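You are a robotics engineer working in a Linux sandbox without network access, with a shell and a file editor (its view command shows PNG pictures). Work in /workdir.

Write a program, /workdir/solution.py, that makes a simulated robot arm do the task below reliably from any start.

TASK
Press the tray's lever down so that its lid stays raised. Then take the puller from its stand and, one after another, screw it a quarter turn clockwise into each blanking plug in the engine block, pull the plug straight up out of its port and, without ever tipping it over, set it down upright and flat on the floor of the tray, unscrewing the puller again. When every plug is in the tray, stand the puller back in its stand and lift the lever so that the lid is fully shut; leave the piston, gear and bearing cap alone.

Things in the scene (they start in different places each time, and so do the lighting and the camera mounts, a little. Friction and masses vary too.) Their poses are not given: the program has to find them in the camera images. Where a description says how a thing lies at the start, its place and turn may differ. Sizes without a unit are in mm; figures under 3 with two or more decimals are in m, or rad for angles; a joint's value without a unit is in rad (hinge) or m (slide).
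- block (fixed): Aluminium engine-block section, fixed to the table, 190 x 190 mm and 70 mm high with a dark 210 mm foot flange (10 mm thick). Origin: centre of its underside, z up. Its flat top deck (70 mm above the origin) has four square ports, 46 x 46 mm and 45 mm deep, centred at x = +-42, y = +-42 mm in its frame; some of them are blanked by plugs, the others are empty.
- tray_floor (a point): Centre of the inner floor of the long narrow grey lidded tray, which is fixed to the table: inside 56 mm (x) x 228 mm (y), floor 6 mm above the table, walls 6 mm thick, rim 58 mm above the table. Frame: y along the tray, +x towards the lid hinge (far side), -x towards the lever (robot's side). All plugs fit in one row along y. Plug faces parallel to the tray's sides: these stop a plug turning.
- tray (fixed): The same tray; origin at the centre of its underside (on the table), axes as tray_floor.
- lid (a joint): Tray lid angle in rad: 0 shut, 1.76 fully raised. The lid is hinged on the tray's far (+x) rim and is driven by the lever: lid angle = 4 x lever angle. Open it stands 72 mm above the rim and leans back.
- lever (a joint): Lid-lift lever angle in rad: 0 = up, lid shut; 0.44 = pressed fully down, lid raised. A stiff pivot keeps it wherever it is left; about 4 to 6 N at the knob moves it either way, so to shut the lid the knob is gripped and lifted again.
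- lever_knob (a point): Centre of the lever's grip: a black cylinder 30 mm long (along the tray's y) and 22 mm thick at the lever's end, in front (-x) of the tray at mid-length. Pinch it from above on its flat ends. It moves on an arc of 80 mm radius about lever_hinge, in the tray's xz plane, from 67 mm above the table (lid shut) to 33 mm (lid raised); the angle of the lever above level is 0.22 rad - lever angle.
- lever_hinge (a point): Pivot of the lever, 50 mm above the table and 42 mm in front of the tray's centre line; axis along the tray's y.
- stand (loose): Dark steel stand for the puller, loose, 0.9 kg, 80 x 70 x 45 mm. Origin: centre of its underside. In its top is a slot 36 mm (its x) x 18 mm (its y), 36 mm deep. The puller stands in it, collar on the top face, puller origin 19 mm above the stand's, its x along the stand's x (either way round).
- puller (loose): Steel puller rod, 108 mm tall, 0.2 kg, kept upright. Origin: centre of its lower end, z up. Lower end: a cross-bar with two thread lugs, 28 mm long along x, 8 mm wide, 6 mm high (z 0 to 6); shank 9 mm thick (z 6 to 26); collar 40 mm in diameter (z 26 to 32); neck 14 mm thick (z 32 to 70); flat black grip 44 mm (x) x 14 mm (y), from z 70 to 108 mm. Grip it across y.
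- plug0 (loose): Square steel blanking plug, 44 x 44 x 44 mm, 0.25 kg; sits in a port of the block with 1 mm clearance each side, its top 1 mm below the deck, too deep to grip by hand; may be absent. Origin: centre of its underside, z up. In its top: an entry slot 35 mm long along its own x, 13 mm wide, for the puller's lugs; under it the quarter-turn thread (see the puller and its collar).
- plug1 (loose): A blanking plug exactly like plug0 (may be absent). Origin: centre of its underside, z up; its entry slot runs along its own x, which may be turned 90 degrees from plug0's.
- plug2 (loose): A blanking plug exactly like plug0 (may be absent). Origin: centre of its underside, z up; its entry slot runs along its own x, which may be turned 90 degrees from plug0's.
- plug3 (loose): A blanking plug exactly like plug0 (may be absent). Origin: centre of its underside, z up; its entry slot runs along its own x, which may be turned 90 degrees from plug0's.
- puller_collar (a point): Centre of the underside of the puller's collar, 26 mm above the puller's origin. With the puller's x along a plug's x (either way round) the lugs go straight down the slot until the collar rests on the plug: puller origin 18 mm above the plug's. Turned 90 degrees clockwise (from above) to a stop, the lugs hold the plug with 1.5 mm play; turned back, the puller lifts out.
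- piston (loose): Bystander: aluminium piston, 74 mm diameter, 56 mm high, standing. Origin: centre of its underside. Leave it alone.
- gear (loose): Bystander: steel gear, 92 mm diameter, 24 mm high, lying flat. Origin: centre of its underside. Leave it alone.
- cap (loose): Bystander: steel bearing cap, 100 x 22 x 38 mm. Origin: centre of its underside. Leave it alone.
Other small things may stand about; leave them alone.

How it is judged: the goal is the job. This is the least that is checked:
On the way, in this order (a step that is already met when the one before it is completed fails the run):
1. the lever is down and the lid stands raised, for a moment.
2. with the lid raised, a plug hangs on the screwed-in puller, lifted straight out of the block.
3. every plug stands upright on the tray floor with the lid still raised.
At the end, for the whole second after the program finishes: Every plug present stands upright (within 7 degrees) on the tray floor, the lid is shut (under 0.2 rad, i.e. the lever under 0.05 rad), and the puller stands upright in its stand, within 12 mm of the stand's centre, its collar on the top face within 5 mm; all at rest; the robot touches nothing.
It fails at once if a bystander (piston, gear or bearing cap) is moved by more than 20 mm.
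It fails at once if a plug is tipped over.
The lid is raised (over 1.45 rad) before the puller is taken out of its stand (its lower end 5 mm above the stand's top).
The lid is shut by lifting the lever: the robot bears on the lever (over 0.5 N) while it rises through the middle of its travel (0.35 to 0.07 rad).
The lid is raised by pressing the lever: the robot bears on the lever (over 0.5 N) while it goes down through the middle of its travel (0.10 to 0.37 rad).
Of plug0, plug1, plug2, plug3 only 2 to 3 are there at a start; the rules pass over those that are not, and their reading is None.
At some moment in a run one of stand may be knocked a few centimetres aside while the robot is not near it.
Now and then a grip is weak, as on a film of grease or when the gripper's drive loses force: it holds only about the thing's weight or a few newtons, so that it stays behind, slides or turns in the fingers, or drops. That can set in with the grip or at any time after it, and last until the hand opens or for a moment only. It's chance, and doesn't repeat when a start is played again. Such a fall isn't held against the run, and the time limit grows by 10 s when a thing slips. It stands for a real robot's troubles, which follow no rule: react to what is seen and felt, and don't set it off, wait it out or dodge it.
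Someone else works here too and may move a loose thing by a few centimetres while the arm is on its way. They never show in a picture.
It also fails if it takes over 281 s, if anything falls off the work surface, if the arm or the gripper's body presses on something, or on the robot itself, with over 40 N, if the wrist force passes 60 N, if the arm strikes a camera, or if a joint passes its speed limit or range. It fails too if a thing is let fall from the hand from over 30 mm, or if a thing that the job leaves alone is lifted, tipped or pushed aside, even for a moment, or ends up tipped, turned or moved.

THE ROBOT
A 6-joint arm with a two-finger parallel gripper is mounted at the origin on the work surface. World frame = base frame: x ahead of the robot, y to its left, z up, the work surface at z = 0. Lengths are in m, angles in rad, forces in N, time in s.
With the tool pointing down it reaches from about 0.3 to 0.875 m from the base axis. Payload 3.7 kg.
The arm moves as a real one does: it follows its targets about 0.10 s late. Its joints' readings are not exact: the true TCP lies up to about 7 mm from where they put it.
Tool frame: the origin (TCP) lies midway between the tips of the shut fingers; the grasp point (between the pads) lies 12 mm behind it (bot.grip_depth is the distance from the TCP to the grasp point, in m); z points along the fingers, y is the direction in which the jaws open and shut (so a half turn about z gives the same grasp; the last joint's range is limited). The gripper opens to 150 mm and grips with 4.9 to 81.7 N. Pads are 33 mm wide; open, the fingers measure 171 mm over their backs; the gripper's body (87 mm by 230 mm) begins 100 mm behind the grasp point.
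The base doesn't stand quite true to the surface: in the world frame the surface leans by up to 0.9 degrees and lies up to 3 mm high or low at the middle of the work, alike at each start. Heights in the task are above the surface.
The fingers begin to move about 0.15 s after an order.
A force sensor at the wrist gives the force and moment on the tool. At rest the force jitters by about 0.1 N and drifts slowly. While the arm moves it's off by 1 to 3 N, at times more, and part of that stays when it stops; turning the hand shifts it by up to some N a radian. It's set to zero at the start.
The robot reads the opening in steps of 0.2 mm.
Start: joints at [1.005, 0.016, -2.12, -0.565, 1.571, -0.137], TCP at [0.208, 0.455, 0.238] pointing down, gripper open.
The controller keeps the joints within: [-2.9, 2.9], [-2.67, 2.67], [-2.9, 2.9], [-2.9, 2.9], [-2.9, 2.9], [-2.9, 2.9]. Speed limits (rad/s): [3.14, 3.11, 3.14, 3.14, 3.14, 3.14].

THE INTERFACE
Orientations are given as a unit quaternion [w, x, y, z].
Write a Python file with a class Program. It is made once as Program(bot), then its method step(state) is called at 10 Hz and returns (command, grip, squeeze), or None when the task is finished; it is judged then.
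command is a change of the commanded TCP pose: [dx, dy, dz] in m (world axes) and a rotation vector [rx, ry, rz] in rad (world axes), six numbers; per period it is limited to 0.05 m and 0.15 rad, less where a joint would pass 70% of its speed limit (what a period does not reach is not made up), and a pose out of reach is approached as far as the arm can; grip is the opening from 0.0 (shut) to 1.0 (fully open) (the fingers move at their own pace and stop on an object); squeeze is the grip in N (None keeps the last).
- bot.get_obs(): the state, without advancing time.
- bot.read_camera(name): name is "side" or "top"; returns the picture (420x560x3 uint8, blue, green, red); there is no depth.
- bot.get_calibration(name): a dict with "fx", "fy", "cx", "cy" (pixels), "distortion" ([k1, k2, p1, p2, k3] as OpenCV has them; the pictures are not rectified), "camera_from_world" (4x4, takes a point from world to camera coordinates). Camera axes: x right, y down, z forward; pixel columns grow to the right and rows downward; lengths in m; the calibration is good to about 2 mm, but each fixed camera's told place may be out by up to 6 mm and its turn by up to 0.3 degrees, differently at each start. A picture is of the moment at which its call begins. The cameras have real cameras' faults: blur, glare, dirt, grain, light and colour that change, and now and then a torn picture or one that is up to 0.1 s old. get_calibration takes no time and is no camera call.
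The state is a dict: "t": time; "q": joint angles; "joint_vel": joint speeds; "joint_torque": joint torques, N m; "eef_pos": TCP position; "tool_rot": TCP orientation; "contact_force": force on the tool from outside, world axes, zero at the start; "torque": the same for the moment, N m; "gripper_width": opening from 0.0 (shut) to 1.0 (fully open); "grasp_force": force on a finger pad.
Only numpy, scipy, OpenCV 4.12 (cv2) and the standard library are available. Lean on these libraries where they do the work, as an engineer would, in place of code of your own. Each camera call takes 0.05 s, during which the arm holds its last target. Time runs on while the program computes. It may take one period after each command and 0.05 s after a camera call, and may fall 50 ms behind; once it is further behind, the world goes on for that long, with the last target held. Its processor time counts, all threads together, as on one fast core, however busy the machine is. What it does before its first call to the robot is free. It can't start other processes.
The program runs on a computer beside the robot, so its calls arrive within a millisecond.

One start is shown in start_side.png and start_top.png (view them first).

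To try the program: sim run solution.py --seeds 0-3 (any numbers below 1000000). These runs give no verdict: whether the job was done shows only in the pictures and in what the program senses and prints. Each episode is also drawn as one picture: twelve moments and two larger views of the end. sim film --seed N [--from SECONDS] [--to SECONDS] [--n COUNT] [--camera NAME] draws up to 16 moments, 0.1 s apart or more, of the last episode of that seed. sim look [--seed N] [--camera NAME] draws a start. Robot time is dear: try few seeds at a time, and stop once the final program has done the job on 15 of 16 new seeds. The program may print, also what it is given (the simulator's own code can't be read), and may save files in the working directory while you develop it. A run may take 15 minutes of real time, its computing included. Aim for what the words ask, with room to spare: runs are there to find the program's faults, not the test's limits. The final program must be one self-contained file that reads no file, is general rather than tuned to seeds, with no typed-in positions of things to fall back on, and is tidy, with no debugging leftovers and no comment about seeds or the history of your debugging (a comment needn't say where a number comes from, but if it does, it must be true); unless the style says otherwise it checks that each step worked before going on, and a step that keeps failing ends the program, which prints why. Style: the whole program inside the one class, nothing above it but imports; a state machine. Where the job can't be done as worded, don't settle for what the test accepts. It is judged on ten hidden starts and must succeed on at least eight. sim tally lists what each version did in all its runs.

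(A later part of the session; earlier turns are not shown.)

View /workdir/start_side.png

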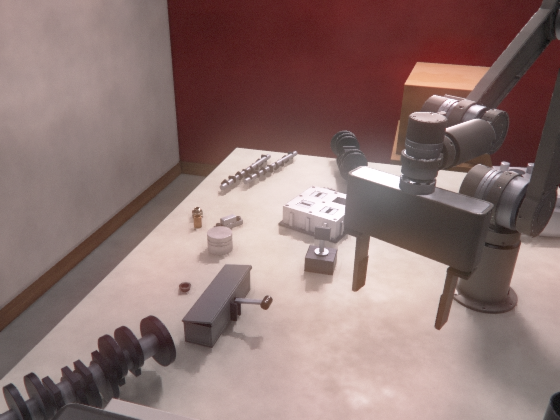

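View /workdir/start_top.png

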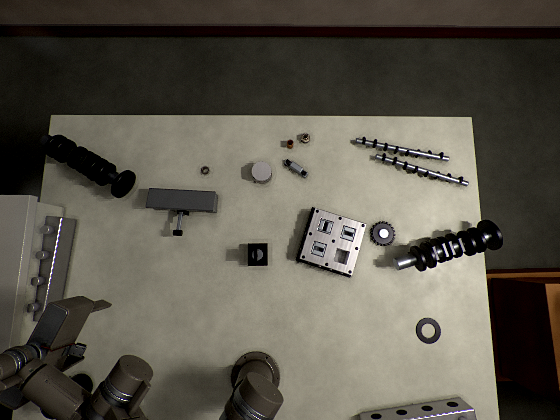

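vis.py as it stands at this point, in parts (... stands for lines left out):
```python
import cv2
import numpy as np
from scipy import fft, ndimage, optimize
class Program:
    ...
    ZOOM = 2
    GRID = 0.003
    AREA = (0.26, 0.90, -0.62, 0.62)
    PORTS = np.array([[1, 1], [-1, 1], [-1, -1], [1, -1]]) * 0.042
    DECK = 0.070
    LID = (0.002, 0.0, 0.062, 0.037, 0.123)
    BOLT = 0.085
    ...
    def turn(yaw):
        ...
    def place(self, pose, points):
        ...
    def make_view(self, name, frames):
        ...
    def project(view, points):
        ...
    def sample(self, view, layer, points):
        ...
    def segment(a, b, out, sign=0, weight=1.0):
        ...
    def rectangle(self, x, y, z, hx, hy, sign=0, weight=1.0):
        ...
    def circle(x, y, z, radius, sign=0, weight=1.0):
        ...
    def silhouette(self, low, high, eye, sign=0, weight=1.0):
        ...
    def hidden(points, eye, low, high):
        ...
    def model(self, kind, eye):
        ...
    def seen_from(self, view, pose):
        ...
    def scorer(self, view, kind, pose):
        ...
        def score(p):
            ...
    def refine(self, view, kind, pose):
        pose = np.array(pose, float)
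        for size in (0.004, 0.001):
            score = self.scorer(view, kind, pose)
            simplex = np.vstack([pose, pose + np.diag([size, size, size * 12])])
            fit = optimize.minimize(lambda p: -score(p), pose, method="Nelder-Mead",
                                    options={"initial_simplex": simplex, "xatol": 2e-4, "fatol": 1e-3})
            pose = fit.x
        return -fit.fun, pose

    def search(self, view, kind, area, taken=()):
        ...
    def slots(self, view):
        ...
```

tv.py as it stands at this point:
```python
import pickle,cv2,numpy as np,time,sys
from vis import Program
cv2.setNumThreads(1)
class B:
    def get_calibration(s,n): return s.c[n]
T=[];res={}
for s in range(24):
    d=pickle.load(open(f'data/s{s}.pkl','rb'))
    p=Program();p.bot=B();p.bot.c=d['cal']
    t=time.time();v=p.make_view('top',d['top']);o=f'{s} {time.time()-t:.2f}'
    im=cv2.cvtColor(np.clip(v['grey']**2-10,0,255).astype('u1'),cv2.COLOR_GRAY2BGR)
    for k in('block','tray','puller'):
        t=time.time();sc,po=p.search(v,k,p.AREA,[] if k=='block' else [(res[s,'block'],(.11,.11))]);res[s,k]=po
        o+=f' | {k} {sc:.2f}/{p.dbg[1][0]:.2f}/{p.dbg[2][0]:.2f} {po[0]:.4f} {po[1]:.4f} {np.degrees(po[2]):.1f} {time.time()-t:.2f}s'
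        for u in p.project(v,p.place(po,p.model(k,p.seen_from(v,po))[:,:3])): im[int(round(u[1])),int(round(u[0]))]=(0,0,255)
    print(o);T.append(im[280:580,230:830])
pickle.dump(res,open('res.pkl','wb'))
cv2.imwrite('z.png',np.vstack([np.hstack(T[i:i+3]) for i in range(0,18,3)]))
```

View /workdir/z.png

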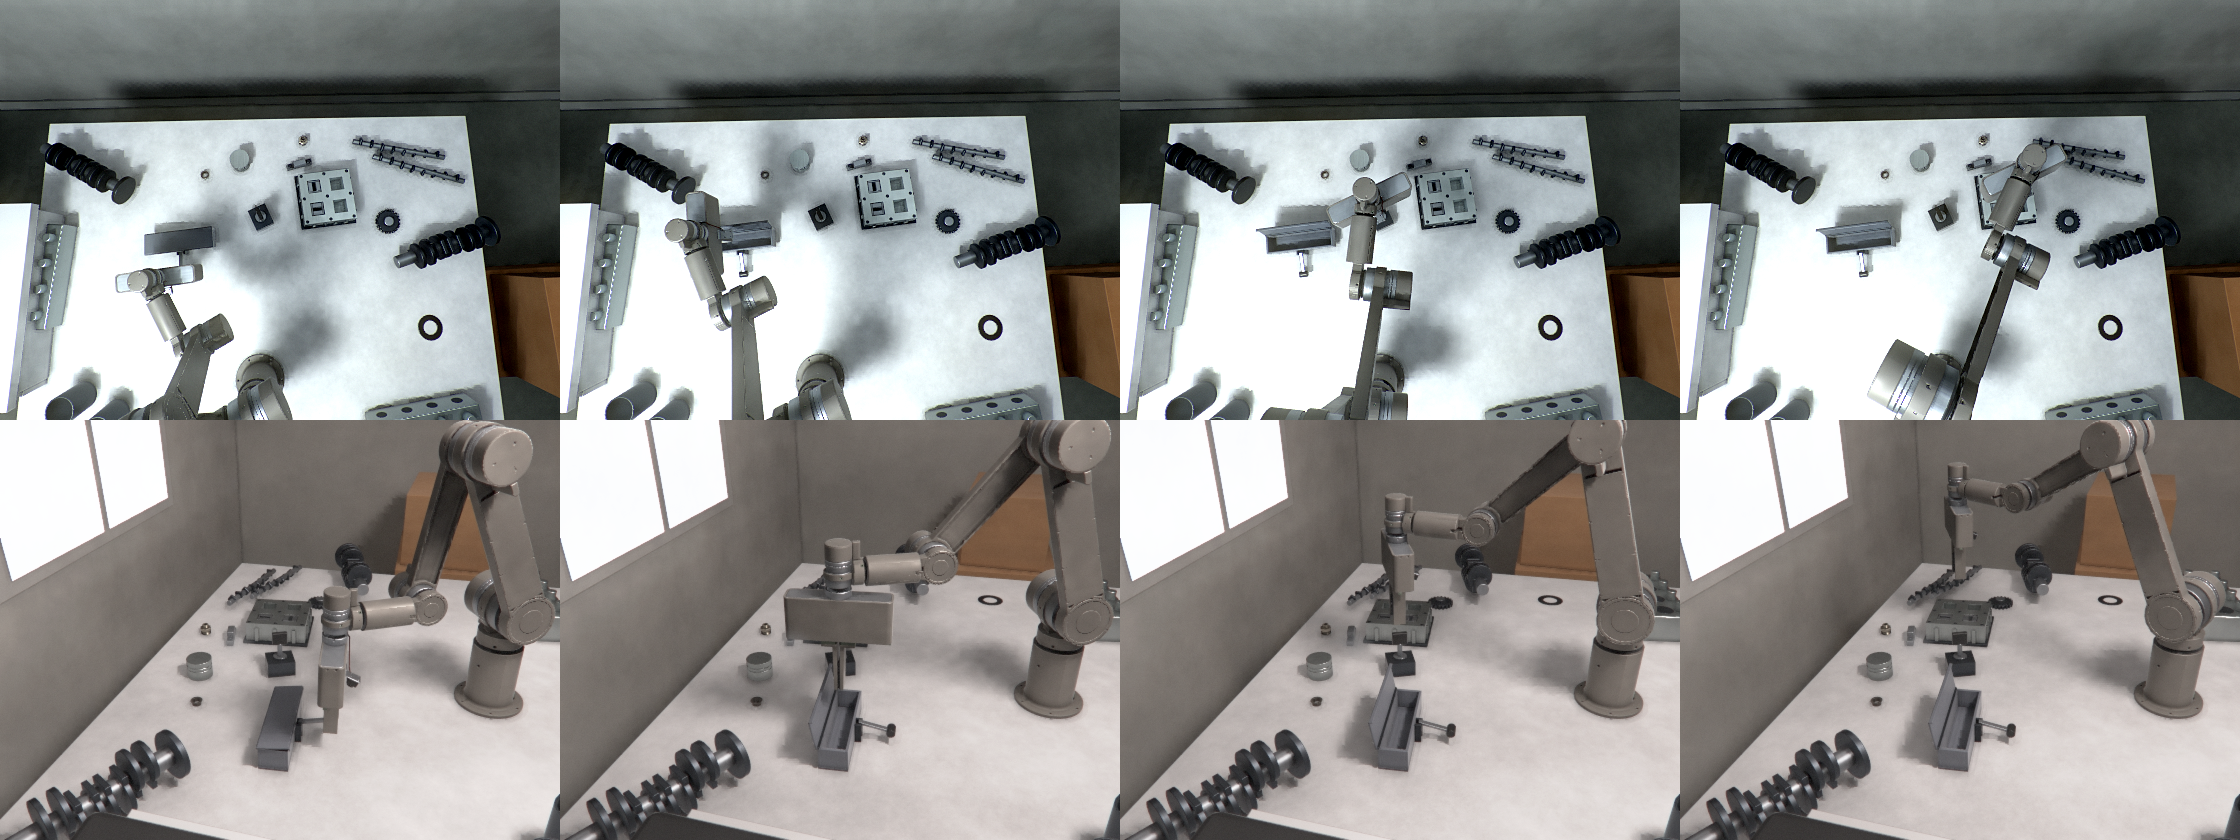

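```bash
cd /workdir; cat > solution.py <<'E'
import cv2
import numpy as np
from scipy import fft, ndimage, optimize
from scipy.spatial.transform import Rotation


class Program:
    """Moves the blanking plugs from the engine block into the lidded tray.

    A state machine: each state is a generator that yields one command per period and
    returns the next state. The top camera finds the things to about a centimetre; the
    tray, the block and the puller are then gauged by touch, in the arm's own readings.
    A pose is (x, y, yaw) or (x, y, yaw, height of the table there). Units: m, rad, N.
    """

    # The things
    PORTS = np.array([[1, 1], [-1, 1], [-1, -1], [1, -1]]) * 0.042
    PORT_HALF = 0.023
    DECK = 0.070
    TRAY_HALF = np.array([0.028, 0.114])
    TRAY_FLOOR = 0.006
    TRAY_RIM = 0.058
    KNOB_LENGTH = 0.030
    KNOB_RADIUS = 0.011
    LEVER_TRAVEL = 0.44
    STAND_HALF = np.array([0.040, 0.035])
    STAND_TOP = 0.045
    PLUG_SIZE = 0.044
    PLUG_WEIGHT = 2.45
    COLLAR = 0.026
    PULLER_LENGTH = 0.108
    PULLER_THICKNESS = 0.014
    LUG_HALF = np.array([0.014, 0.0045])

    # The robot
    PERIOD = 0.1
    MAX_OPENING = 0.150
    FINGERS_HALF = np.array([0.0165, 0.0108])
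    SENSOR_TO_TCP = 0.24
    GRIP_HEIGHT = 0.075     # of the TCP above the puller's lower end
    CRUISE = 0.150          # above the raised lid
    CREEP = 0.010           # m/s; slow enough to meet something rigid from above
    SQUEEZE = 45.0

    # Vision
    ZOOM = 2
    GRID = 0.003
    REACH = (0.26, 0.90, -0.62, 0.62)
    GOOD_FIT = {"block": 0.58, "tray": 0.42, "stand": 0.45, "puller": 0.48}

    def __init__(self, bot):
        self.bot = bot
        self.obs = None
        self.wrenches = []
        self.zero = np.zeros(6)
        self.sent = self.sent_rotation = self.aim = self.yaw = None
        self.tip = np.zeros(2)      # the steered point: along the tool's x, and below the TCP
        self.opening, self.squeeze = self.MAX_OPENING, self.SQUEEZE
        self.tries = {}
        self.anchors = {}           # name: (xy as the top camera sees it, xy as the arm feels it)
        self.seen = {}              # name: pose as the top camera sees it
        self.side_shift = None      # the side camera's idea of the stand minus the top camera's
        self.tray = self.block = self.stand = None
        self.table = 0.0
        self.knob_top = -np.inf
        self.todo = []              # (port, yaw of its plug's slot in the block's frame)
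        self.empty_port = None
        self.berths = []            # free places along the tray
        self.filled = []
        self.holding = False
        self.locked = False         # the puller is screwed into a plug
        self.rest = None            # where the puller stays if the hand loses it: (tip, yaw)
        self.state = self.survey
        self.task = self.state()

    def step(self, state):
        self.obs = state
        self.wrenches = self.wrenches[-2:] + [np.concatenate([state["contact_force"], state["torque"]])]
        if self.sent is None:
            self.sent = np.array(state["eef_pos"])
            self.sent_rotation = Rotation.from_quat(state["tool_rot"], scalar_first=True)
            self.aim, self.yaw = self.sent.copy(), self.sent_rotation.as_euler("xyz")[2]
        if self.holding and self.width() < self.PULLER_THICKNESS / 2:
            self.enter(self.recover_puller)
        while self.state is not None:
            try:
                next(self.task)
                return self.command(), self.opening / self.MAX_OPENING, self.squeeze
            except StopIteration as done:
                self.enter(done.value)
            except RuntimeError as reason:
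                print(f"Stopped in {self.state.__name__} at {state['t']:.0f} s: {reason}")
                self.enter(None)
        return None

    def enter(self, state):
        self.state = state
        self.task = state() if state else None

    def setback(self, reason, limit=3):
        """Counts a failed try; ends the program when the same thing keeps failing."""
        self.tries[reason] = self.tries.get(reason, 0) + 1
        if self.tries[reason] > limit:
            raise RuntimeError(f"{reason}, {self.tries[reason]} times")
        print(f"{self.obs['t']:.0f} s: {reason}; trying again")

    # ------------------------------------------------------------------ states

    def survey(self):
        """Finds the block and its plugs, the tray, and the puller in its stand."""
        top, side = self.look("top", 5), self.look("side")
        fits = {"block": self.search(top, "block", self.REACH)}
        taken = [(fits["block"][1], (0.105, 0.105))]
        fits.update({kind: self.search(top, kind, self.REACH, taken) for kind in ("tray", "puller")})
        yield
        missing = [kind for kind, (score, _) in fits.items() if score < self.GOOD_FIT[kind]]
        if missing:
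            self.setback(f"cannot see the {' or '.join(missing)}", 6)
            return self.survey
        self.seen = {"block": fits["block"][1], "tray": fits["tray"][1], "stand": fits["puller"][1]}
        self.side_shift = self.refine(side, "puller", self.seen["stand"], 0.018)[1] - self.seen["stand"]
        self.todo = self.plugs_in_block(top)
        if not 2 <= len(self.todo) <= 3:
            self.setback("cannot make out two or three plugs", 6)
            return self.survey
        self.empty_port = min(set(range(len(self.PORTS))) - {port for port, _ in self.todo},
                              key=lambda i: sum(np.linalg.norm(self.PORTS[i] - self.PORTS[j]) for j, _ in self.todo))
        self.berths = list((np.arange(len(self.todo)) - (len(self.todo) - 1) / 2) * 0.070)
        self.tray = np.append(self.seen["tray"], 0.0)
        return self.press_lever

    def press_lever(self):
        """Pushes the knob down to its stop with the shut fingers."""
        yield from self.clear_lever()
        up, down = (self.knob(angle) + [0, 0, self.KNOB_RADIUS] for angle in (0, self.LEVER_TRAVEL))
        self.opening = 0.0
        yield from self.travel(up + [0, 0, 0.018], self.tray[2])
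        met = yield from self.feel(down - [0, 0, 0.014], self.CREEP, 2.0)
        stop = None
        if met is not None:
            self.knob_top = max(self.knob_top, met[2])
            stop = yield from self.feel(down - [0, 0, 0.014], self.CREEP, 12.0, tare=False, comply=True)
        if stop is None or self.knob_top - stop[2] < 0.85 * (up[2] - down[2]):
            self.setback("the lever did not go down to its stop")
            yield from self.find_stand("puller")
            return self.press_lever
        self.tray[3] = self.table = self.tray[3] + stop[2] - down[2]
        return self.gauge_tray

    def gauge_tray(self):
        """Touches the inside of the tray's front wall, at both ends, and of one end wall."""
        depth, span = self.TRAY_RIM - 0.012, 0.075
        yaw = self.nearest(self.tray[2] + np.pi / 2, self.yaw + 0.1, np.pi)
        front, end = self.TRAY_HALF - self.FINGERS_HALF[::-1]
        yield from self.travel(self.place(self.tray, (0, -span, self.TRAY_RIM + 0.010)), yaw)
        if (yield from self.feel(self.place(self.tray, (0, -span, depth)), self.CREEP, 4.0)) is not None:
            self.setback("the fingers cannot get into the tray")
            return self.press_lever
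        x, y = self.axes(self.tray[2])
        first = yield from self.touch(-x, 0.036, 0.018)
        yield from self.move(self.aim + 0.008 * x + 2 * span * y)
        second = yield from self.touch(-x, 0.020, 0.018)
        yield from self.move(self.aim + 0.006 * x)
        third = yield from self.touch(y, 0.045, 0.018)
        yield from self.move(self.aim - 0.006 * y)
        if first is None or second is None or third is None:
            self.setback("a wall of the tray is not where it was seen")
            return self.gauge_tray
        along = second - first
        self.tray[2] = np.arctan2(-along[0], along[1])
        x, y = self.axes(self.tray[2])
        self.tray[:2] = ((first @ x + front) * x + (third @ y - end) * y)[:2]
        self.anchors["tray"] = self.seen["tray"][:2], self.tray[:2]
        return self.take_puller

    def take_puller(self):
        """Takes the puller out of its stand."""
        yield from self.find_stand("puller")
        if not (yield from self.touch_puller()):
            return self.take_puller
        self.rest = self.place(self.stand, (0, 0, self.STAND_TOP - self.COLLAR)), self.yaw
        if not (yield from self.grip_puller()):
            self.setback("the fingers missed the puller")
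            return self.take_puller
        yield from self.lift(self.COLLAR + 0.006)
        self.rest = None
        return self.gauge_block if self.todo else self.return_puller

    def gauge_block(self):
        """Feels the deck and an empty port with the puller, and so how it sits in the hand."""
        if self.block is None:
            self.block = self.felt(self.seen["block"])
        yaw = self.nearest(self.block[2], self.azimuth(self.block) - np.pi / 4, np.pi / 2)
        deck = self.place(self.block, (0, 0, self.DECK))
        yield from self.travel(deck + [0, 0, 0.025], yaw)
        met = yield from self.feel(deck - [0, 0, 0.012], self.CREEP, 4.0)
        if met is None or met[2] > deck[2] + 0.012:
            self.setback("the puller has slid in the fingers")
            return self.return_puller
        self.block[3] += met[2] - deck[2]
        port = self.place(self.block, (*self.PORTS[self.empty_port], self.DECK))
        x, y = self.axes(yaw)
        yield from self.move(self.aim + [0, 0, 0.008])
        if not (yield from self.find_hole(port, yaw, 0.012, [(0, 0), (0.012, 0), (-0.012, 0), (0.024, 0), (-0.024, 0)])):
            self.setback("the puller cannot find the empty port")
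            return self.return_puller
        play = self.PORT_HALF - self.LUG_HALF
        across = yield from self.centre_between(y, play[1], 0.012)
        along = yield from self.centre_between(x, play[0], 0.006)
        yield from self.move(self.aim, yaw + np.pi / 2)
        turned = yield from self.centre_between(x, play[1], 0.012)
        if across is None or along is None or turned is None:
            self.setback("the port's walls are not where they should be")
            return self.return_puller
        self.steer((self.tip[0] + turned - along, self.tip[1]))
        self.anchors["block"] = self.place(self.seen["block"], self.PORTS[self.empty_port]), (turned * x + across * y)[:2]
        self.block[:3] = self.felt(self.seen["block"])[:3]
        return self.screw_in

    def screw_in(self):
        """Lowers the lugs into the next plug and turns them clockwise to the stop."""
        port, slot = self.todo[0]
        top = self.place(self.block, (*self.PORTS[port], self.DECK - 0.001))
        yaw = self.nearest(self.block[2] + slot, self.azimuth(top) + np.pi / 4, np.pi)
        yield from self.travel(top + [0, 0, 0.020], yaw)
        if not (yield from self.find_hole(top, yaw, 0.008, self.ring(0.004, 0.003))):
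            self.setback("the lugs cannot find the plug's slot")
            return self.gauge_block
        self.rest = np.append(self.aim[:2], top[2] - self.COLLAR), yaw
        if not (yield from self.seat(self.rest[0][2])):
            self.setback("the collar did not come to rest on the plug")
            yield from self.grip_puller()
        turned = yield from self.twist(-np.pi / 2, 0.2)
        self.rest = self.rest[0], self.yaw
        if abs(turned) < 1.35:
            self.setback("the puller jammed before a quarter turn")
            yield from self.twist(-turned)
            yield from self.grip_puller()
            yield from self.lift(self.COLLAR + 0.006)
            self.rest = None
            return self.gauge_block
        yield from self.move(self.aim, self.yaw + 0.04)
        self.locked = True
        return self.pull_plug

    def pull_plug(self):
        """Draws the plug straight up out of its port."""
        self.rest = self.rest[0], self.yaw
        if not (yield from self.lift(self.PLUG_SIZE + 0.008)):
            self.setback("the plug sticks in its port")
            yield from self.seat(self.rest[0][2])
            return self.pull_plug
        self.rest = None
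        return self.set_down

    def set_down(self):
        """Stands the plug on the tray's floor."""
        below = self.PLUG_SIZE - self.COLLAR
        spot = self.place(self.tray, (0, self.berths[-1], self.TRAY_FLOOR + below))
        yaw = self.nearest(self.tray[2], self.azimuth(spot) - np.pi / 2, np.pi / 2)
        yield from self.travel(spot + [0, 0, self.TRAY_RIM + 0.020], yaw, self.CRUISE + below)
        self.rest = spot, yaw
        met = yield from self.feel(spot - [0, 0, 0.007], self.CREEP, 6.5, comply=True)
        if met is None or met[2] > spot[2] + 0.006:
            raise RuntimeError("the plug did not reach the tray's floor")
        self.rest = met, yaw
        return self.unscrew

    def unscrew(self):
        """Turns the puller back and lifts it out of the plug."""
        yield from self.twist(np.pi / 2 - 0.03)
        self.rest = self.rest[0], self.yaw
        self.locked = False
        yield from self.lift(self.COLLAR + 0.006)
        self.rest = None
        self.todo.pop(0)
        self.filled.append(self.berths.pop())
        return self.screw_in if self.todo else self.return_puller

    def return_puller(self):
        """Stands the puller in its stand and lets go of it."""
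        yield from self.find_stand("stand")
        top = self.place(self.stand, (0, 0, self.STAND_TOP))
        yaw = self.nearest(self.stand[2], self.yaw, np.pi)
        yield from self.travel(top + [0, 0, 0.020], yaw)
        if not (yield from self.find_hole(top, yaw, 0.010, self.ring(0.005, 0.005)[:5])):
            self.setback("the lugs cannot find the stand's slot")
            return self.return_puller
        self.rest = np.append(self.aim[:2], top[2] - self.COLLAR), yaw
        if not (yield from self.seat(self.rest[0][2])):
            self.setback("the collar did not come to rest on the stand")
            return self.return_puller
        yield from self.release()
        return self.take_puller if self.todo else self.shut_lid

    def shut_lid(self):
        """Pinches the knob and lifts the lever to its stop."""
        yield from self.find_stand("puller")
        yield from self.clear_lever()
        low = self.knob(self.LEVER_TRAVEL) - [0, 0, 0.007]
        self.opening = self.KNOB_LENGTH + 0.018
        yield from self.travel(low + [0, 0, 0.028], self.nearest(self.tray[2], self.azimuth(low), np.pi))
        stop = None
        if (yield from self.feel(low, self.CREEP, 3.0)) is None and (yield from self.pinch(self.KNOB_LENGTH, 20.0)):
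            travel = self.knob(0)[2] - self.knob(self.LEVER_TRAVEL)[2]
            stop = yield from self.feel(self.aim + [0, 0, travel + 0.008], self.CREEP, 14.0, tare=False, comply=True)
        yield from self.open_to(self.KNOB_LENGTH + 0.018)
        yield from self.rise(self.CRUISE)
        if stop is None:
            self.setback("the lever did not come up to its stop")
            return self.shut_lid
        print(f"Done: {len(self.filled)} plugs in the tray, puller in its stand, lid shut")
        return None

    def recover_puller(self):
        """Takes hold again of a puller that has slipped out of the fingers."""
        self.holding = False
        self.setback("the puller slipped out of the fingers")
        if self.rest is None:
            raise RuntimeError("the puller fell")
        yield from self.grip_puller()
        raise RuntimeError("recovered")

    # ------------------------------------------------------------------ skills

    def find_stand(self, kind):
        """Moves the hand out of the top camera's way and looks where the stand is now."""
        pose = self.seen["stand"]
        side = np.sign(self.tray[1] - pose[1])
        for offset in (0.22, 0.30, -0.26):
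            if offset * side * (self.aim[1] - pose[1]) < offset ** 2:
                yield from self.travel((self.aim[0], pose[1] + offset * side, self.table + self.CRUISE), self.yaw)
            else:
                yield from self.rise(self.CRUISE)
            area = np.repeat(pose[:2], 2) + [-0.14, 0.14, -0.14, 0.14]
            score, found = self.search(self.look("top"), kind, area, near=pose[2] if kind == "stand" else None)
            yield
            if score > self.GOOD_FIT[kind]:
                self.seen["stand"] = found
                height = self.table if self.stand is None else self.stand[3]
                self.stand = np.append(self.felt(found)[:3], height)
                return
        raise RuntimeError(f"cannot see the {kind}")

    def touch_puller(self):
        """Checks from close by that the puller is where it was seen, and feels its height."""
        top = self.place(self.stand, (0, 0, self.STAND_TOP - self.COLLAR + self.PULLER_LENGTH))
        self.opening = 0.0
        yield from self.travel(top + [0, 0, 0.016], self.nearest(self.stand[2], self.azimuth(top), np.pi))
        met = yield from self.feel(top - [0, 0, 0.014], self.CREEP * 0.7, 3.0)
        yield from self.move(self.aim + [0, 0, 0.006])
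        expected = self.seen["stand"] + self.side_shift
        _, now = self.refine(self.look("side"), "puller", expected, 0.045)
        yield
        moved = np.linalg.norm((now - expected)[:2]) > 0.007 and "the stand seems to have moved" not in self.tries
        if met is None or moved:
            self.setback("the stand seems to have moved" if moved else "the puller is not where it was seen")
            return False
        self.stand[3] = self.table = self.stand[3] + met[2] - top[2]
        return True

    def grip_puller(self):
        """Grips, or grips afresh, the puller standing at self.rest."""
        tip, yaw = self.rest
        self.holding = False
        yield from self.open_to(self.PULLER_THICKNESS + 0.026)
        self.steer((0.0, self.GRIP_HEIGHT))
        yield from self.move((*tip[:2], self.aim[2]), yaw)
        yield from self.move((*tip[:2], min(self.aim[2], tip[2] + 0.040)))
        if (yield from self.feel(tip + [0, 0, 0.026], self.CREEP, 4.0)) is None:
            yield from self.move(tip)
            self.holding = yield from self.pinch(self.PULLER_THICKNESS, self.SQUEEZE)
        if not self.holding:
            yield from self.release()
        return self.holding

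    def release(self):
        self.holding, self.rest = False, None
        yield from self.open_to(self.PULLER_THICKNESS + 0.026)
        self.steer((0.0, 0.0))

    def pinch(self, size, squeeze):
        """Shuts gently, giving way sideways, then squeezes; tells whether the width is right."""
        yield from self.tare()
        self.squeeze = 6.0
        while self.opening > size - 0.004:
            self.opening -= 0.004 if self.opening > size + 0.016 else 0.002
            self.give_way()
            yield
        self.opening = 0.0
        for i in range(8):
            self.squeeze = squeeze if i > 3 else self.squeeze
            self.give_way()
            yield
        return abs(self.width() - size) < 0.003

    def find_hole(self, mouth, yaw, depth, offsets):
        """Lowers the puller into a hole, trying each offset (along and across the lugs)."""
        for offset in offsets:
            spot = mouth + np.array(offset) @ self.axes(yaw)
            yield from self.move((*spot[:2], self.aim[2]))
            if (yield from self.feel(spot - [0, 0, depth], self.CREEP, 4.0, comply=True)) is None:
                return True
            yield from self.move(self.aim + [0, 0, 0.003])
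        return False

    @staticmethod
    def ring(along, across):
        steps = (0, 0), (0, 1), (0, -1), (1, 0), (-1, 0), (1, 1), (-1, 1), (1, -1), (-1, -1)
        return np.array(steps) * (along, across)

    def seat(self, height):
        """Lowers the puller until its collar rests; tells whether that is at the given height."""
        met = yield from self.feel((*self.aim[:2], height - 0.005), self.CREEP, 4.0, tare=False, comply=True)
        return met is not None and abs(met[2] - height) < 0.004

    def centre_between(self, direction, play, speed):
        """Touches two opposite walls; returns the middle's coordinate along direction."""
        first = yield from self.touch(direction, play + 0.014, speed)
        if first is None:
            return None
        yield from self.move(self.aim - direction * (2 * play - 0.005), speed=0.06)
        second = yield from self.touch(-direction, 0.009, speed)
        if second is None:
            return None
        middle = (first + second) @ direction / 2
        yield from self.move(self.aim + direction * (middle - self.aim @ direction), speed=0.06)
        return middle if abs((first - second) @ direction - 2 * play) < 0.003 else None

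    def twist(self, angle, beyond=0.0):
        """Turns about the puller's axis until a stop is felt; returns the angle turned."""
        start, sense = self.yaw, np.sign(angle)
        before = self.wrenches[-1][5]
        while (left := abs(angle) + beyond - sense * (self.yaw - start)) > 1e-6:
            if -sense * (self.wrenches[-1][5] - before) > 0.25:
                self.yaw = self.nearest(self.felt_yaw(), self.yaw, 2 * np.pi)
                break
            self.yaw += sense * min(left, 0.08 if left > beyond + 0.2 else 0.025)
            self.give_way()
            yield
        yield from self.wait(3)
        return self.yaw - start

    def lift(self, height):
        """Draws the puller straight up; tells whether it came freely."""
        goal = self.aim + [0, 0, height]
        met = yield from self.feel(self.aim + [0, 0, 0.004], self.CREEP, 18.0, tare=False, comply=True)
        if met is None:
            met = yield from self.feel((*self.aim[:2], goal[2]), 2 * self.CREEP, 18.0, tare=False, comply=True)
        return met is None

    def clear_lever(self):
        """Slides the stand away if it is in the way of the lever or the fingers on it."""
        while self.gap(self.box(self.seen["stand"], self.STAND_HALF), self.lever_room()) < 0:
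            self.setback("the stand is in the lever's way")
            yield from self.find_stand("puller")
            axis, shift, slide = self.plan_slide(self.look("top"))
            yield
            if (yield from self.touch_puller()):
                size = 2 * self.STAND_HALF[axis]
                hold = self.place(self.stand, (*shift, 0.026))
                yield from self.open_to(size + 0.036)
                yaw = self.nearest(self.stand[2] + (1 - axis) * np.pi / 2, self.azimuth(hold), np.pi)
                yield from self.move((*hold[:2], self.aim[2]), yaw)
                yield from self.move(hold + [0, 0, 0.058])
                if (yield from self.feel(hold, self.CREEP, 4.0)) is None and (yield from self.pinch(size, 18.0)):
                    yield from self.feel(self.aim + [*slide, 0.001], 0.025, 20.0, tare=False)
                yield from self.open_to(size + 0.020)
            yield from self.find_stand("puller")

    def plan_slide(self, view):
        """Chooses where to hold the stand, and the shortest slide over bare table that frees the lever."""
        stand, tray = self.seen["stand"], self.seen["tray"]
        fixed = [self.box(tray, (0.042, 0.125)), self.box(tray, (0.012, 0.016), (-0.120, 0)),
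                 self.box(tray, (0.040, 0.012), (-0.075, 0)), self.box(self.seen["block"], (0.105, 0.105))]

        def room(boxes):
            return min(self.gap(a, b) for a in boxes for b in fixed)

        def fingers(pose, axis, shift):
            out, half = np.eye(2)[axis], np.where(np.arange(2) == axis, 0.0145, self.FINGERS_HALF[0])
            return [self.box(pose, half, shift + s * out * (self.STAND_HALF[axis] + 0.0145)) for s in (-1, 1)]

        holds = [(axis, np.eye(2)[1 - axis] * s) for axis in (1, 0) for s in (0, -0.010, 0.010, -0.020, 0.020)]
        axis, shift = max(holds, key=lambda hold: min(0.025, room(fingers(stand, *hold))))

        def footprint(pose):
            return [self.box(pose, self.STAND_HALF)] + fingers(pose, axis, shift)

        least = min(0.015, room(footprint(stand)) - 0.001)
        patch = np.stack(np.meshgrid(*[np.linspace(-0.065, 0.065, 40)] * 2, [0.0]), axis=-1).reshape(-1, 3)
        options = []
        for heading in np.linspace(0, 2 * np.pi, 16, endpoint=False):
            for distance in np.arange(0.01, 0.15, 0.01):
                pose = stand + distance * self.axes(heading)[0]
                if room(footprint(pose)) < least or np.hypot(*pose[:2]) < 0.36:
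                    break
                if self.gap(self.box(pose, self.STAND_HALF), self.lever_room()) > 0.020:
                    spots = self.place(pose, patch)
                    spots = spots[np.linalg.norm(spots[:, :2] - stand[:2], axis=1) > 0.06]
                    clutter = np.abs(self.sample(view, "slope", spots)).mean()
                    options.append((distance + 0.3 * clutter, pose[:2] - stand[:2]))
                    break
        if not options:
            raise RuntimeError("there is no room to slide the stand clear of the lever")
        return axis, shift, min(options, key=lambda option: option[0])[1]

    # ------------------------------------------------------------------ motion and touch

    def command(self):
        position = self.aim - self.tip[0] * self.axes(self.yaw)[0] + [0, 0, self.tip[1]]
        rotation = Rotation.from_euler("xz", [np.pi, self.yaw])
        change = np.concatenate([position - self.sent, (rotation * self.sent_rotation.inv()).as_rotvec()])
        self.sent, self.sent_rotation = position, rotation
        return change

    def steer(self, tip):
        """Changes the steered point without moving the hand."""
        change = np.array(tip) - self.tip
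        self.aim = self.aim + change[0] * self.axes(self.yaw)[0] - [0, 0, change[1]]
        self.tip = np.array(tip)

    def felt_yaw(self):
        return Rotation.from_quat(self.obs["tool_rot"], scalar_first=True).as_euler("xyz")[2]

    def position(self):
        return self.obs["eef_pos"] + self.tip[0] * self.axes(self.felt_yaw())[0] - [0, 0, self.tip[1]]

    def width(self):
        return self.obs["gripper_width"] * self.MAX_OPENING

    def force(self):
        """Force on the steered point; its level part comes from the moment, which is far less noisy."""
        wrench = self.wrenches[-1] - self.zero
        arm = self.SENSOR_TO_TCP + self.tip[1]
        return np.array([-wrench[4] / arm, wrench[3] / arm, wrench[2]])

    def give_way(self):
        side = self.force()[:2]
        size = np.linalg.norm(side)
        if size > 0.3:
            self.aim = self.aim + np.append(side / size * min(0.001, (size - 0.3) * 7e-5), 0)

    @staticmethod
    def wait(periods):
        for _ in range(periods):
            yield

    def tare(self):
        yield from self.wait(2)
        self.zero = np.mean(self.wrenches, axis=0)

    def open_to(self, opening):
        self.opening = opening
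        for _ in range(15):
            yield
            if self.width() > opening - 0.003:
                return

    def move(self, goal, yaw=None, speed=0.2):
        """A smooth straight move through free space."""
        start, start_yaw = self.aim, self.yaw
        way, turn = np.array(goal) - start, 0.0 if yaw is None else yaw - start_yaw
        length = np.linalg.norm(way)
        if length < 1e-4 and abs(turn) < 1e-3:
            return
        steps = int(np.ceil(max(length / speed, 2.5 * np.sqrt(length), abs(turn) / 0.85) / self.PERIOD))
        for share in (1 - np.cos(np.linspace(0, np.pi, steps + 1)[1:])) / 2:
            self.aim, self.yaw = start + share * way, start_yaw + share * turn
            yield
        yield from self.wait(2)

    def rise(self, height):
        yield from self.move((*self.aim[:2], max(self.aim[2], self.table + height)))

    def travel(self, goal, yaw, height=CRUISE):
        """Up, across and down; a hop between two ports stays low."""
        if self.holding and self.block is not None and all(
                np.linalg.norm(p[:2] - self.block[:2]) < 0.08 for p in (self.aim, np.array(goal))):
            height = goal[2] - self.table
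        yield from self.rise(height)
        yield from self.move((*goal[:2], self.aim[2]), yaw)
        yield from self.move(goal)

    def feel(self, goal, speed, limit, tare=True, comply=False):
        """Moves towards goal until a force over limit opposes; returns where, or None."""
        if tare:
            yield from self.tare()
        way = np.array(goal) - self.aim
        left = np.linalg.norm(way)
        direction = way / left
        pressed, lag = False, 2
        while left > 0 or lag > 0 or pressed:
            was_pressed, pressed = pressed, -self.force() @ direction > limit
            if pressed and was_pressed:
                met = self.position()
                self.aim = self.aim + direction * ((met - self.aim) @ direction - 0.0003)
                yield from self.wait(3)
                return met
            if not pressed:
                advance = min(left, speed * self.PERIOD)
                self.aim = self.aim + direction * advance
                lag -= left == 0
                left -= advance
                if comply:
                    self.give_way()
            yield
        return None

    def touch(self, direction, distance, speed):
        return (yield from self.feel(self.aim + direction * distance, speed, 0.8))

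    # ------------------------------------------------------------------ geometry

    @staticmethod
    def axes(yaw):
        c, s = np.cos(yaw), np.sin(yaw)
        return np.array([[c, s, 0], [-s, c, 0]])

    @staticmethod
    def nearest(angle, target, period):
        return angle + period * np.round((target - angle) / period)

    @staticmethod
    def azimuth(point):
        return np.arctan2(point[1], point[0])

    def place(self, pose, points):
        """From the frame of a thing at pose to the world."""
        out = np.array(points, float)
        out[..., :2] = out[..., :2] @ self.axes(pose[2])[:, :2] + pose[:2]
        if len(pose) > 3:
            out[..., 2] += pose[3]
        return out

    def local(self, pose, points):
        return (points[..., :2] - pose[:2]) @ self.axes(pose[2])[:, :2].T

    def felt(self, pose):
        """From a pose that the top camera sees to the arm's readings, by the places touched so far."""
        point, scale = complex(*pose[:2]), 1.0
        pairs = [(complex(*seen), complex(*felt)) for seen, felt in self.anchors.values()]
        if len(pairs) == 2:
            scale = (pairs[1][1] - pairs[0][1]) / (pairs[1][0] - pairs[0][0])
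        if pairs:
            point = pairs[0][1] + scale * (point - pairs[0][0])
        return np.array([point.real, point.imag, pose[2] + np.angle(scale), self.table])

    def knob(self, lever_angle):
        rise = self.LEVER_TRAVEL / 2 - lever_angle
        return self.place(self.tray, (-0.042 - 0.080 * np.cos(rise), 0, 0.050 + 0.080 * np.sin(rise)))

    def box(self, pose, half, centre=(0, 0)):
        return np.append(self.place(pose, centre), pose[2]), np.array(half)

    def lever_room(self):
        return self.box(self.seen["tray"], (0.055, 0.038), (-0.095, 0))

    def gap(self, first, second):
        """The widest gap between two rectangles along any of their axes; negative if they overlap."""
        gaps = []
        for (pose, half), (other, other_half) in ((first, second), (second, first)):
            extent = np.abs(self.axes(other[2] - pose[2])[:, :2]).T @ other_half
            gaps.append(np.max(np.abs(self.local(pose, other)) - half - extent))
        return max(gaps)

    # ------------------------------------------------------------------ vision

    def look(self, camera, frames=3):
        """The median of a few pictures, rectified and enlarged, with its gradients."""
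        image = np.median([self.bot.read_camera(camera) for _ in range(frames)], axis=0).astype(np.float32)
        cal = self.bot.get_calibration(camera)
        k = np.array([[cal["fx"], 0, cal["cx"]], [0, cal["fy"], cal["cy"]], [0, 0, 1]])
        large = np.diag([self.ZOOM, self.ZOOM, 1.0]) @ k
        size = image.shape[1] * self.ZOOM, image.shape[0] * self.ZOOM
        maps = cv2.initUndistortRectifyMap(k, np.asarray(cal["distortion"]), None, large, size, cv2.CV_32FC1)
        image = cv2.remap(np.sqrt(image + 10), *maps, cv2.INTER_CUBIC, borderMode=cv2.BORDER_REPLICATE)
        soft = cv2.GaussianBlur(image, (0, 0), 1.3)
        extrinsic = np.asarray(cal["camera_from_world"])
        return {"projection": large @ extrinsic[:3], "eye": np.linalg.inv(extrinsic)[:3, 3],
                "grey": cv2.transform(image, np.full((1, 3), 1 / 3)),
                "slope": cv2.merge([cv2.Sobel(soft, cv2.CV_32F, dx, 1 - dx, scale=0.25) for dx in (1, 0)])}

    @staticmethod
    def project(view, points):
        p = points @ view["projection"][:, :3].T + view["projection"][:, 3]
        return p[..., :2] / p[..., 2:]

    def sample(self, view, layer, points):
        """A layer's values at a list, or a table, of world points."""
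        pixels = self.project(view, points).astype(np.float32)
        values = cv2.remap(view[layer], pixels.reshape(-1, *pixels.shape[-2:]), None, cv2.INTER_LINEAR,
                           borderMode=cv2.BORDER_REPLICATE)
        return values[0] if points.ndim == 2 else values

    # An edge model has one row per edge point: its place (3), the edge's direction (3), the way
    # out of the part (3), a sign (1: lighter outside, -1: darker outside, 0: either) and a weight.

    @staticmethod
    def segment(a, b, out, sign, weight):
        a, b = np.array(a, float), np.array(b, float)
        length = np.linalg.norm(b - a)
        n = max(2, int(length / 0.004))
        points = a + np.outer((np.arange(n) + 0.5) / n, b - a)
        return np.hstack([points, np.tile([*(b - a) / length, *out, sign, weight], (n, 1))])

    def rectangle(self, x, z, hx, hy, sign, weight):
        return np.vstack([edge for s in (-1, 1) for edge in (
            self.segment((x + s * hx, -hy, z), (x + s * hx, hy, z), (s, 0, 0), sign, weight),
            self.segment((x - hx, s * hy, z), (x + hx, s * hy, z), (0, s, 0), sign, weight))])

    @staticmethod
    def circle(x, y, z, radius, sign, weight):
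        angles = np.linspace(0, 2 * np.pi, max(8, int(2 * np.pi * radius / 0.004)), endpoint=False)
        c, s, o = np.cos(angles), np.sin(angles), np.zeros_like(angles)
        return np.column_stack([x + radius * c, y + radius * s, o + z, -s, c, o, c, s, o, o + sign, o + weight])

    def silhouette(self, low, high, eye, sign, weight):
        """The edges of a box between a face that looks at the eye and one that does not."""
        ends, rows = np.array([low, high]), []
        for along in range(3):
            across = [(along + 1) % 3, (along + 2) % 3]
            for sides in np.ndindex(2, 2):
                a, out = ends[0].copy(), np.zeros(3)
                a[across], out[across] = ends[sides, across], 2 * np.array(sides) - 1
                if np.sum(out * (eye - a) > 0) == 1:
                    rows.append(self.segment(a, np.where(out == 0, ends[1], a), out, sign, weight))
        return np.vstack(rows)

    @staticmethod
    def unhidden(edges, eye, low, high):
        """The edge points that a box does not hide from the eye."""
        ray = eye - edges[:, :3] + 1e-9
        entry, leave = np.sort([(low - edges[:, :3]) / ray, (high - edges[:, :3]) / ray], axis=0)
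        return edges[leave.min(axis=1) < np.maximum(entry.max(axis=1), 0)]

    def model(self, kind, eye):
        """The edges of a thing in its own frame, as seen from eye."""
        if kind == "block":
            bolts = [self.circle(0.085 * (i - 1), 0.085 * (j - 1), self.DECK, 0.0055, 1, 2.0) for i, j in np.ndindex(3, 3)]
            return np.vstack(bolts + [self.rectangle(0, self.DECK, 0.095, 0.095, 0, 0.3)])
        if kind == "tray":
            lid = self.rectangle(0.002, 0.062, 0.0375, 0.124, 0, 1.0)
            lid[lid[:, 6] < 0, 10] = 0.4
            return np.vstack([lid, self.rectangle(-0.120, 0.067, self.KNOB_RADIUS, self.KNOB_LENGTH / 2, 1, 2.0)])
        base = self.silhouette((*-self.STAND_HALF, 0), (*self.STAND_HALF, self.STAND_TOP), eye, 1, 1.0)
        if kind == "stand":
            return base
        grip = (-0.022, -0.007, 0.089), (0.022, 0.007, 0.127)
        collar = self.circle(0, 0, 0.051, 0.020, -1, 1.0)
        return np.vstack([self.unhidden(np.vstack([base, collar]), eye, *grip), self.silhouette(*grip, eye, 1, 0.5)])

    def scorer(self, view, kind, pose):
        """A function that tells, for poses near pose, how well the model lies on the picture's edges."""
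        m = self.model(kind, np.append(self.local(pose, view["eye"]), view["eye"][2]))
        pixel, along, out = (self.project(view, self.place(pose, m[:, :3] + 0.001 * d)) for d in (0, m[:, 3:6], m[:, 6:9]))
        normal = (along - pixel)[:, ::-1] * [1, -1]
        normal *= (np.sign(np.sum(normal * (out - pixel), axis=1)) / np.linalg.norm(normal, axis=1))[:, None]
        sign, weight = m[:, 9], m[:, 10] / m[:, 10].sum()

        def score(p):
            g = self.sample(view, "slope", self.place(p, m[:, :3]))
            across = g[:, :3] * normal[:, :1] + g[:, 3:] * normal[:, 1:]
            edge = np.where(sign == 0, np.sqrt(np.mean(across ** 2, axis=1)), sign * across.mean(axis=1))
            return weight @ (edge / (np.sqrt(2 * np.mean(g ** 2, axis=1)) + 0.6))
        return score

    def refine(self, view, kind, pose, radius=0.0):
        """The best fit near pose, after scanning a square of the given half width: (score, pose)."""
        shifts = np.arange(-radius, radius + 1e-6, self.GRID)
        pose = max((np.add(pose, (x, y, 0)) for x in shifts for y in shifts), key=self.scorer(view, kind, np.array(pose)))
        for size in (0.004, 0.001):
            score = self.scorer(view, kind, pose)
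            simplex = np.vstack([pose, pose + np.diag([size, size, 12 * size])])
            fit = optimize.minimize(lambda p: -score(p), pose, method="Nelder-Mead",
                                    options={"initial_simplex": simplex, "xatol": 2e-4, "fatol": 1e-3})
            pose = fit.x
        return -fit.fun, pose

    def search(self, view, kind, area, taken=(), near=None):
        """Correlates a model with a plan view of area at every yaw and refines the best matches."""
        height, limit, step = {"block": (self.DECK, 45, 3), "tray": (0.062, 60, 3)}.get(kind, (0.03, 90, 7.5))
        xs, ys = np.arange(area[0], area[1], self.GRID), np.arange(area[2], area[3], self.GRID)
        grid = np.stack(np.meshgrid(xs, ys, [height], indexing="ij"), axis=-1)[:, :, 0]
        plan = cv2.GaussianBlur(self.sample(view, "grey", grid), (0, 0), 0.9)
        g = np.array(np.gradient(plan))
        g /= np.linalg.norm(g, axis=0) + 0.25
        for pose, half in taken:
            g[:, np.all(np.abs(self.local(pose, grid)) < half, axis=2)] = 0
        m = self.model(kind, np.array([0, 0, 1.0]))
        sign, weight = m[:, 9], m[:, 10] / m[:, 10].sum()
        margin = int(np.linalg.norm(m[:, :2], axis=1).max() / self.GRID) + 2
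        shape = [fft.next_fast_len(n + margin, real=True) for n in plan.shape]
        layers = fft.rfft2(np.float32([g[0], g[1], g[0] ** 2 - g[1] ** 2, 2 * g[0] * g[1]]), shape)
        yaws, maps = np.radians(np.arange(-limit, limit, step)), []
        for yaw in yaws:
            cells = np.rint(m[:, :2] @ self.axes(yaw)[:, :2] / self.GRID).astype(int)
            a = np.arctan2(m[:, 7], m[:, 6]) + yaw
            kernels = np.zeros((4, *shape), np.float32)
            values = sign * np.cos(a), sign * np.sin(a), (sign == 0) * np.cos(2 * a), (sign == 0) * np.sin(2 * a)
            for kernel, value in zip(kernels, values):
                np.add.at(kernel, tuple(-cells.T), value * weight)
            maps.append(fft.irfft2((layers * fft.rfft2(kernels)).sum(axis=0), shape)[:len(xs), :len(ys)])
        maps = np.array(maps)
        best = maps.max(axis=0)
        peaks = sorted(np.argwhere(best == ndimage.maximum_filter(best, 9)), key=lambda p: -best[tuple(p)])[:3]
        starts = [(xs[i], ys[j], yaws[maps[:, i, j].argmax()]) for i, j in peaks]
        if near is not None:
            starts = [(x, y, self.nearest(yaw, near, np.pi / 2)) for x, y, yaw in starts]
        elif kind == "puller":
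            starts += [(x, y, yaw + np.pi / 2) for x, y, yaw in starts]
        return max((self.refine(view, kind, start) for start in starts), key=lambda fit: fit[0])

    def slot_contrast(self, view, pose, height):
        """How much darker a bar along pose's x is than the strips on both sides of it."""
        bar = np.stack(np.meshgrid(np.linspace(-0.010, 0.010, 9), [-0.002, 0, 0.002], [height]), axis=-1).reshape(-1, 3)
        middle, left, right = (self.sample(view, "grey", self.place(pose, bar + [0, y, 0])).mean() for y in (0, -0.012, 0.012))
        return min(left, right) / middle - 1

    def plugs_in_block(self, view):
        block, plugs = self.seen["block"], []
        for port, centre in enumerate(self.place(block, self.PORTS)):
            contrast, slot = max((self.slot_contrast(view, np.append(centre, block[2] + slot), self.DECK), slot)
                                 for slot in (0, np.pi / 2))
            if contrast > 0.25:
                plugs.append((port, slot))
        return plugs
E
cat > dev_tail.py <<'E'

import pickle as _pk, time as _tm, os as _os
_P=Program
class Program(_P):
    def __init__(s,bot):
        super().__init__(bot); s._log=[]; s._id='%d_%d'%(_tm.time()*10,_os.getpid()); s._views=[]; s._out=[]
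        rc=bot.read_camera
    def p(s,*a): print('   %.1f'%s.obs['t'],*a)
    def enter(s,st):
        s.p('->',st.__name__ if st else None); super().enter(st)
    def feel(s,goal,*a,**k):
        r=yield from super().feel(goal,*a,**k)
        s._out.append((s.obs['t'],s.state.__name__,np.round(np.array(goal)*1000,1),None if r is None else np.round(r*1000,1)))
        return r
    def twist(s,*a):
        r=yield from super().twist(*a); s.p('twist %.1f'%np.degrees(r)); return r
    def look(s,c,frames=3):
        v=super().look(c,frames); s._views.append((s.obs['t'],c,v['grey'].astype('f2'),v['projection'],v['eye'])); return v
    def search(s,v,k,*a,**kw):
        r=super().search(v,k,*a,**kw); s.p('see',k,'%.2f'%r[0],(r[1]*[1000,1000,57.3]).round(1)); return r
    def refine(s,v,k,p,radius=0.):
        r=super().refine(v,k,p,radius)
        if radius: s.p('side',k,'%.2f'%r[0],((r[1]-p)*[1000,1000,57.3]).round(1))
        return r
    def step(s,st):
        try: r=super().step(st)
        except Exception:
            import traceback; print(traceback.format_exc()); r=None
        s._log.append(dict(st,aim=s.aim.copy(),yaw=s.yaw,pos=s.position(),f=s.force(),state=s.state.__name__ if s.state else '',holding=s.holding))
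        if r is None or (len(s._log)%100==0):
            _pk.dump(dict(log=s._log,out=s._out,views=s._views if r is None else []),open('/workdir/logs/%s.pkl'%s._id,'wb'))
        if r is None:
            s.p('log',s._id,'anch',{k:((v[1]-v[0])*1000).round(1).tolist() for k,v in s.anchors.items()},'z',[None if x is None else round(x[3]*1000,1) for x in(s.tray,s.stand,s.block)],'trayyaw',s.tray is not None and round(np.degrees(s.tray[2]-s.seen['tray'][2]),2))
        return r
    def steer(s,t):
        if t[0]: s.p('e=%.1f'%(t[0]*1000))
        super().steer(t)
E
mkdir -p logs; cat > go.sh <<'E'
cat solution.py dev_tail.py > dev.py; sim run dev.py --seeds $1
E
cat > tv.py <<'E'
import pickle,cv2,numpy as np,time,sys
from solution import Program
class B:
    def get_calibration(s,n): return s.d['cal'][n]
    def read_camera(s,n): s.i=getattr(s,'i',0)+1; return s.d[n][s.i%5]
for s in range(24):
    b=B();b.d=pickle.load(open(f'data/s{s}.pkl','rb'));p=Program(b);p.obs={'t':0}
    t=time.time();g=p.survey()
    try:
        while 1: next(g)
    except StopIteration as e: n=e.value.__name__
    v=p.look('top',5);sv=p.look('side')
    f=lambda x:(x*[1000,1000,57.3]).round(1)
    gp=p.gap(p.box(p.seen['stand'],p.STAND_HALF),p.lever_room())
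    print(s,n,'%.1f'%(time.time()-t),f(p.seen['tray']),'%.2f'%p.refine(v,'tray',p.seen['tray'])[0],f(p.side_shift),p.todo,p.empty_port,'%.0f'%(gp*1000),p.plan_slide(v) if gp<0.01 else '')
E
python3 tv.py
```

```text
0 press_lever 3.3 [6.311e+02 1.969e+02 1.000e-01] 0.51 [-9.4  5.   0.5] [(1, 1.5707963267948966), (2, 0)] 0 3 (0, array([0.  , 0.02]), array([-0.0212132, -0.0212132]))
1 press_lever 2.6 [484.3 294.8   6.4] 0.67 [-0.9 -8.  -1. ] [(0, 0), (1, 1.5707963267948966)] 2 246 
2 press_lever 2.2 [527.4 198.7  10.3] 0.71 [0.1 9.7 1.3] [(1, 1.5707963267948966), (2, 0), (3, 1.5707963267948966)] 0 121 
3 press_lever 2.2 [494.7 363.8   0.9] 0.68 [ 1.2 -6.6  0.1] [(0, 0), (1, 1.5707963267948966), (2, 0)] 3 216 
4 press_lever 2.0 [651.4 133.   -0.7] 0.51 [0.1 8.2 2.7] [(0, 0), (1, 1.5707963267948966), (3, 1.5707963267948966)] 2 -36 (1, array([-0.02, -0.  ]), array([-6.00000000e-02,  1.38777878e-17]))
5 press_lever 1.8 [567.4 207.3  -2.7] 0.64 [-1.   1.8 -1. ] [(2, 0), (3, 1.5707963267948966)] 0 153 
6 press_lever 1.7 [495.1 335.2   2.5] 0.68 [ 1.9  0.2 -1.7] [(2, 0), (3, 1.5707963267948966)] 0 116 
7 press_lever 2.3 [599.  247.5   2.4] 0.69 [6.1 2.5 1.2] [(0, 0), (1, 1.5707963267948966)] 2 168 
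8 press_lever 2.0 [600.8 140.6  -5. ] 0.66 [ -3.5 -10.1   0.8] [(0, 0), (1, 1.5707963267948966)] 2 24 
9 press_lever 2.2 [540.  339.    6.1] 0.66 [-8.3 17.  -0.7] [(1, 1.5707963267948966), (2, 0), (3, 1.5707963267948966)] 0 186 
10 press_lever 2.1 [528.5 294.4  -1.4] 0.63 [-4.6 11.8 -0.8] [(0, 0), (1, 1.5707963267948966), (2, 0)] 3 156 
11 press_lever 1.6 [519.7 310.    3.7] 0.62 [13.6 -2.9 -2.2] [(1, 1.5707963267948966), (3, 1.5707963267948966)] 0 277 
12 press_lever 1.9 [597.3 271.7  10.1] 0.63 [ 2.8 -5.2 -0.5] [(0, 0), (2, 0), (3, 1.5707963267948966)] 1 24 
13 press_lever 2.2 [578.  375.1  12.2] 0.65 [-5.6 -3.8 -0.7] [(1, 1.5707963267948966), (2, 0), (3, 1.5707963267948966)] 0 317 
14 press_lever 2.3 [637.3 205.6  -4.8] 0.67 [ 8.2 -9.1 -1.8] [(0, 0), (1, 1.5707963267948966), (2, 0)] 3 240 
15 press_lever 2.3 [561.6 332.   -0.9] 0.67 [-3.7  1.2  1.7] [(0, 0), (2, 0)] 1 296 
16 press_lever 2.5 [522.8 266.6   6.8] 0.62 [ 9.8 -8.5 -0.1] [(0, 0), (2, 0), (3, 1.5707963267948966)] 1 120 
17 press_lever 2.3 [522.  229.2   8.8] 0.68 [  7.1 -17.7  -0.4] [(0, 0), (1, 1.5707963267948966)] 2 194 
18 press_lever 1.8 [567.6 271.1  -5.9] 0.72 [-5.1 12.1  0.7] [(0, 0), (1, 1.5707963267948966), (2, 0)] 3 227 
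19 press_lever 2.4 [472.5 278.9   2.9] 0.63 [ 5.1 -8.  -1.3] [(0, 0), (2, 0)] 1 162 
20 press_lever 2.5 [549.5 347.3   4. ] 0.64 [ 6.8 -3.4 -0.4] [(1, 1.5707963267948966), (2, 0), (3, 1.5707963267948966)] 0 364 
21 press_lever 1.4 [533.2 330.9   1.7] 0.68 [-12.    3.9  -1.8] [(1, 1.5707963267948966), (2, 0), (3, 1.5707963267948966)] 0 323 
22 press_lever 1.7 [ 5.751e+02  2.517e+02 -1.000e-01] 0.68 [-2.8  4.2  1.2] [(0, 0), (2, 0)] 1 184 
23 press_lever 2.2 [567.8 386.7   8.2] 0.67 [-0.7  4.  -1.2] [(1, 1.5707963267948966), (3, 1.5707963267948966)] 0 197
```

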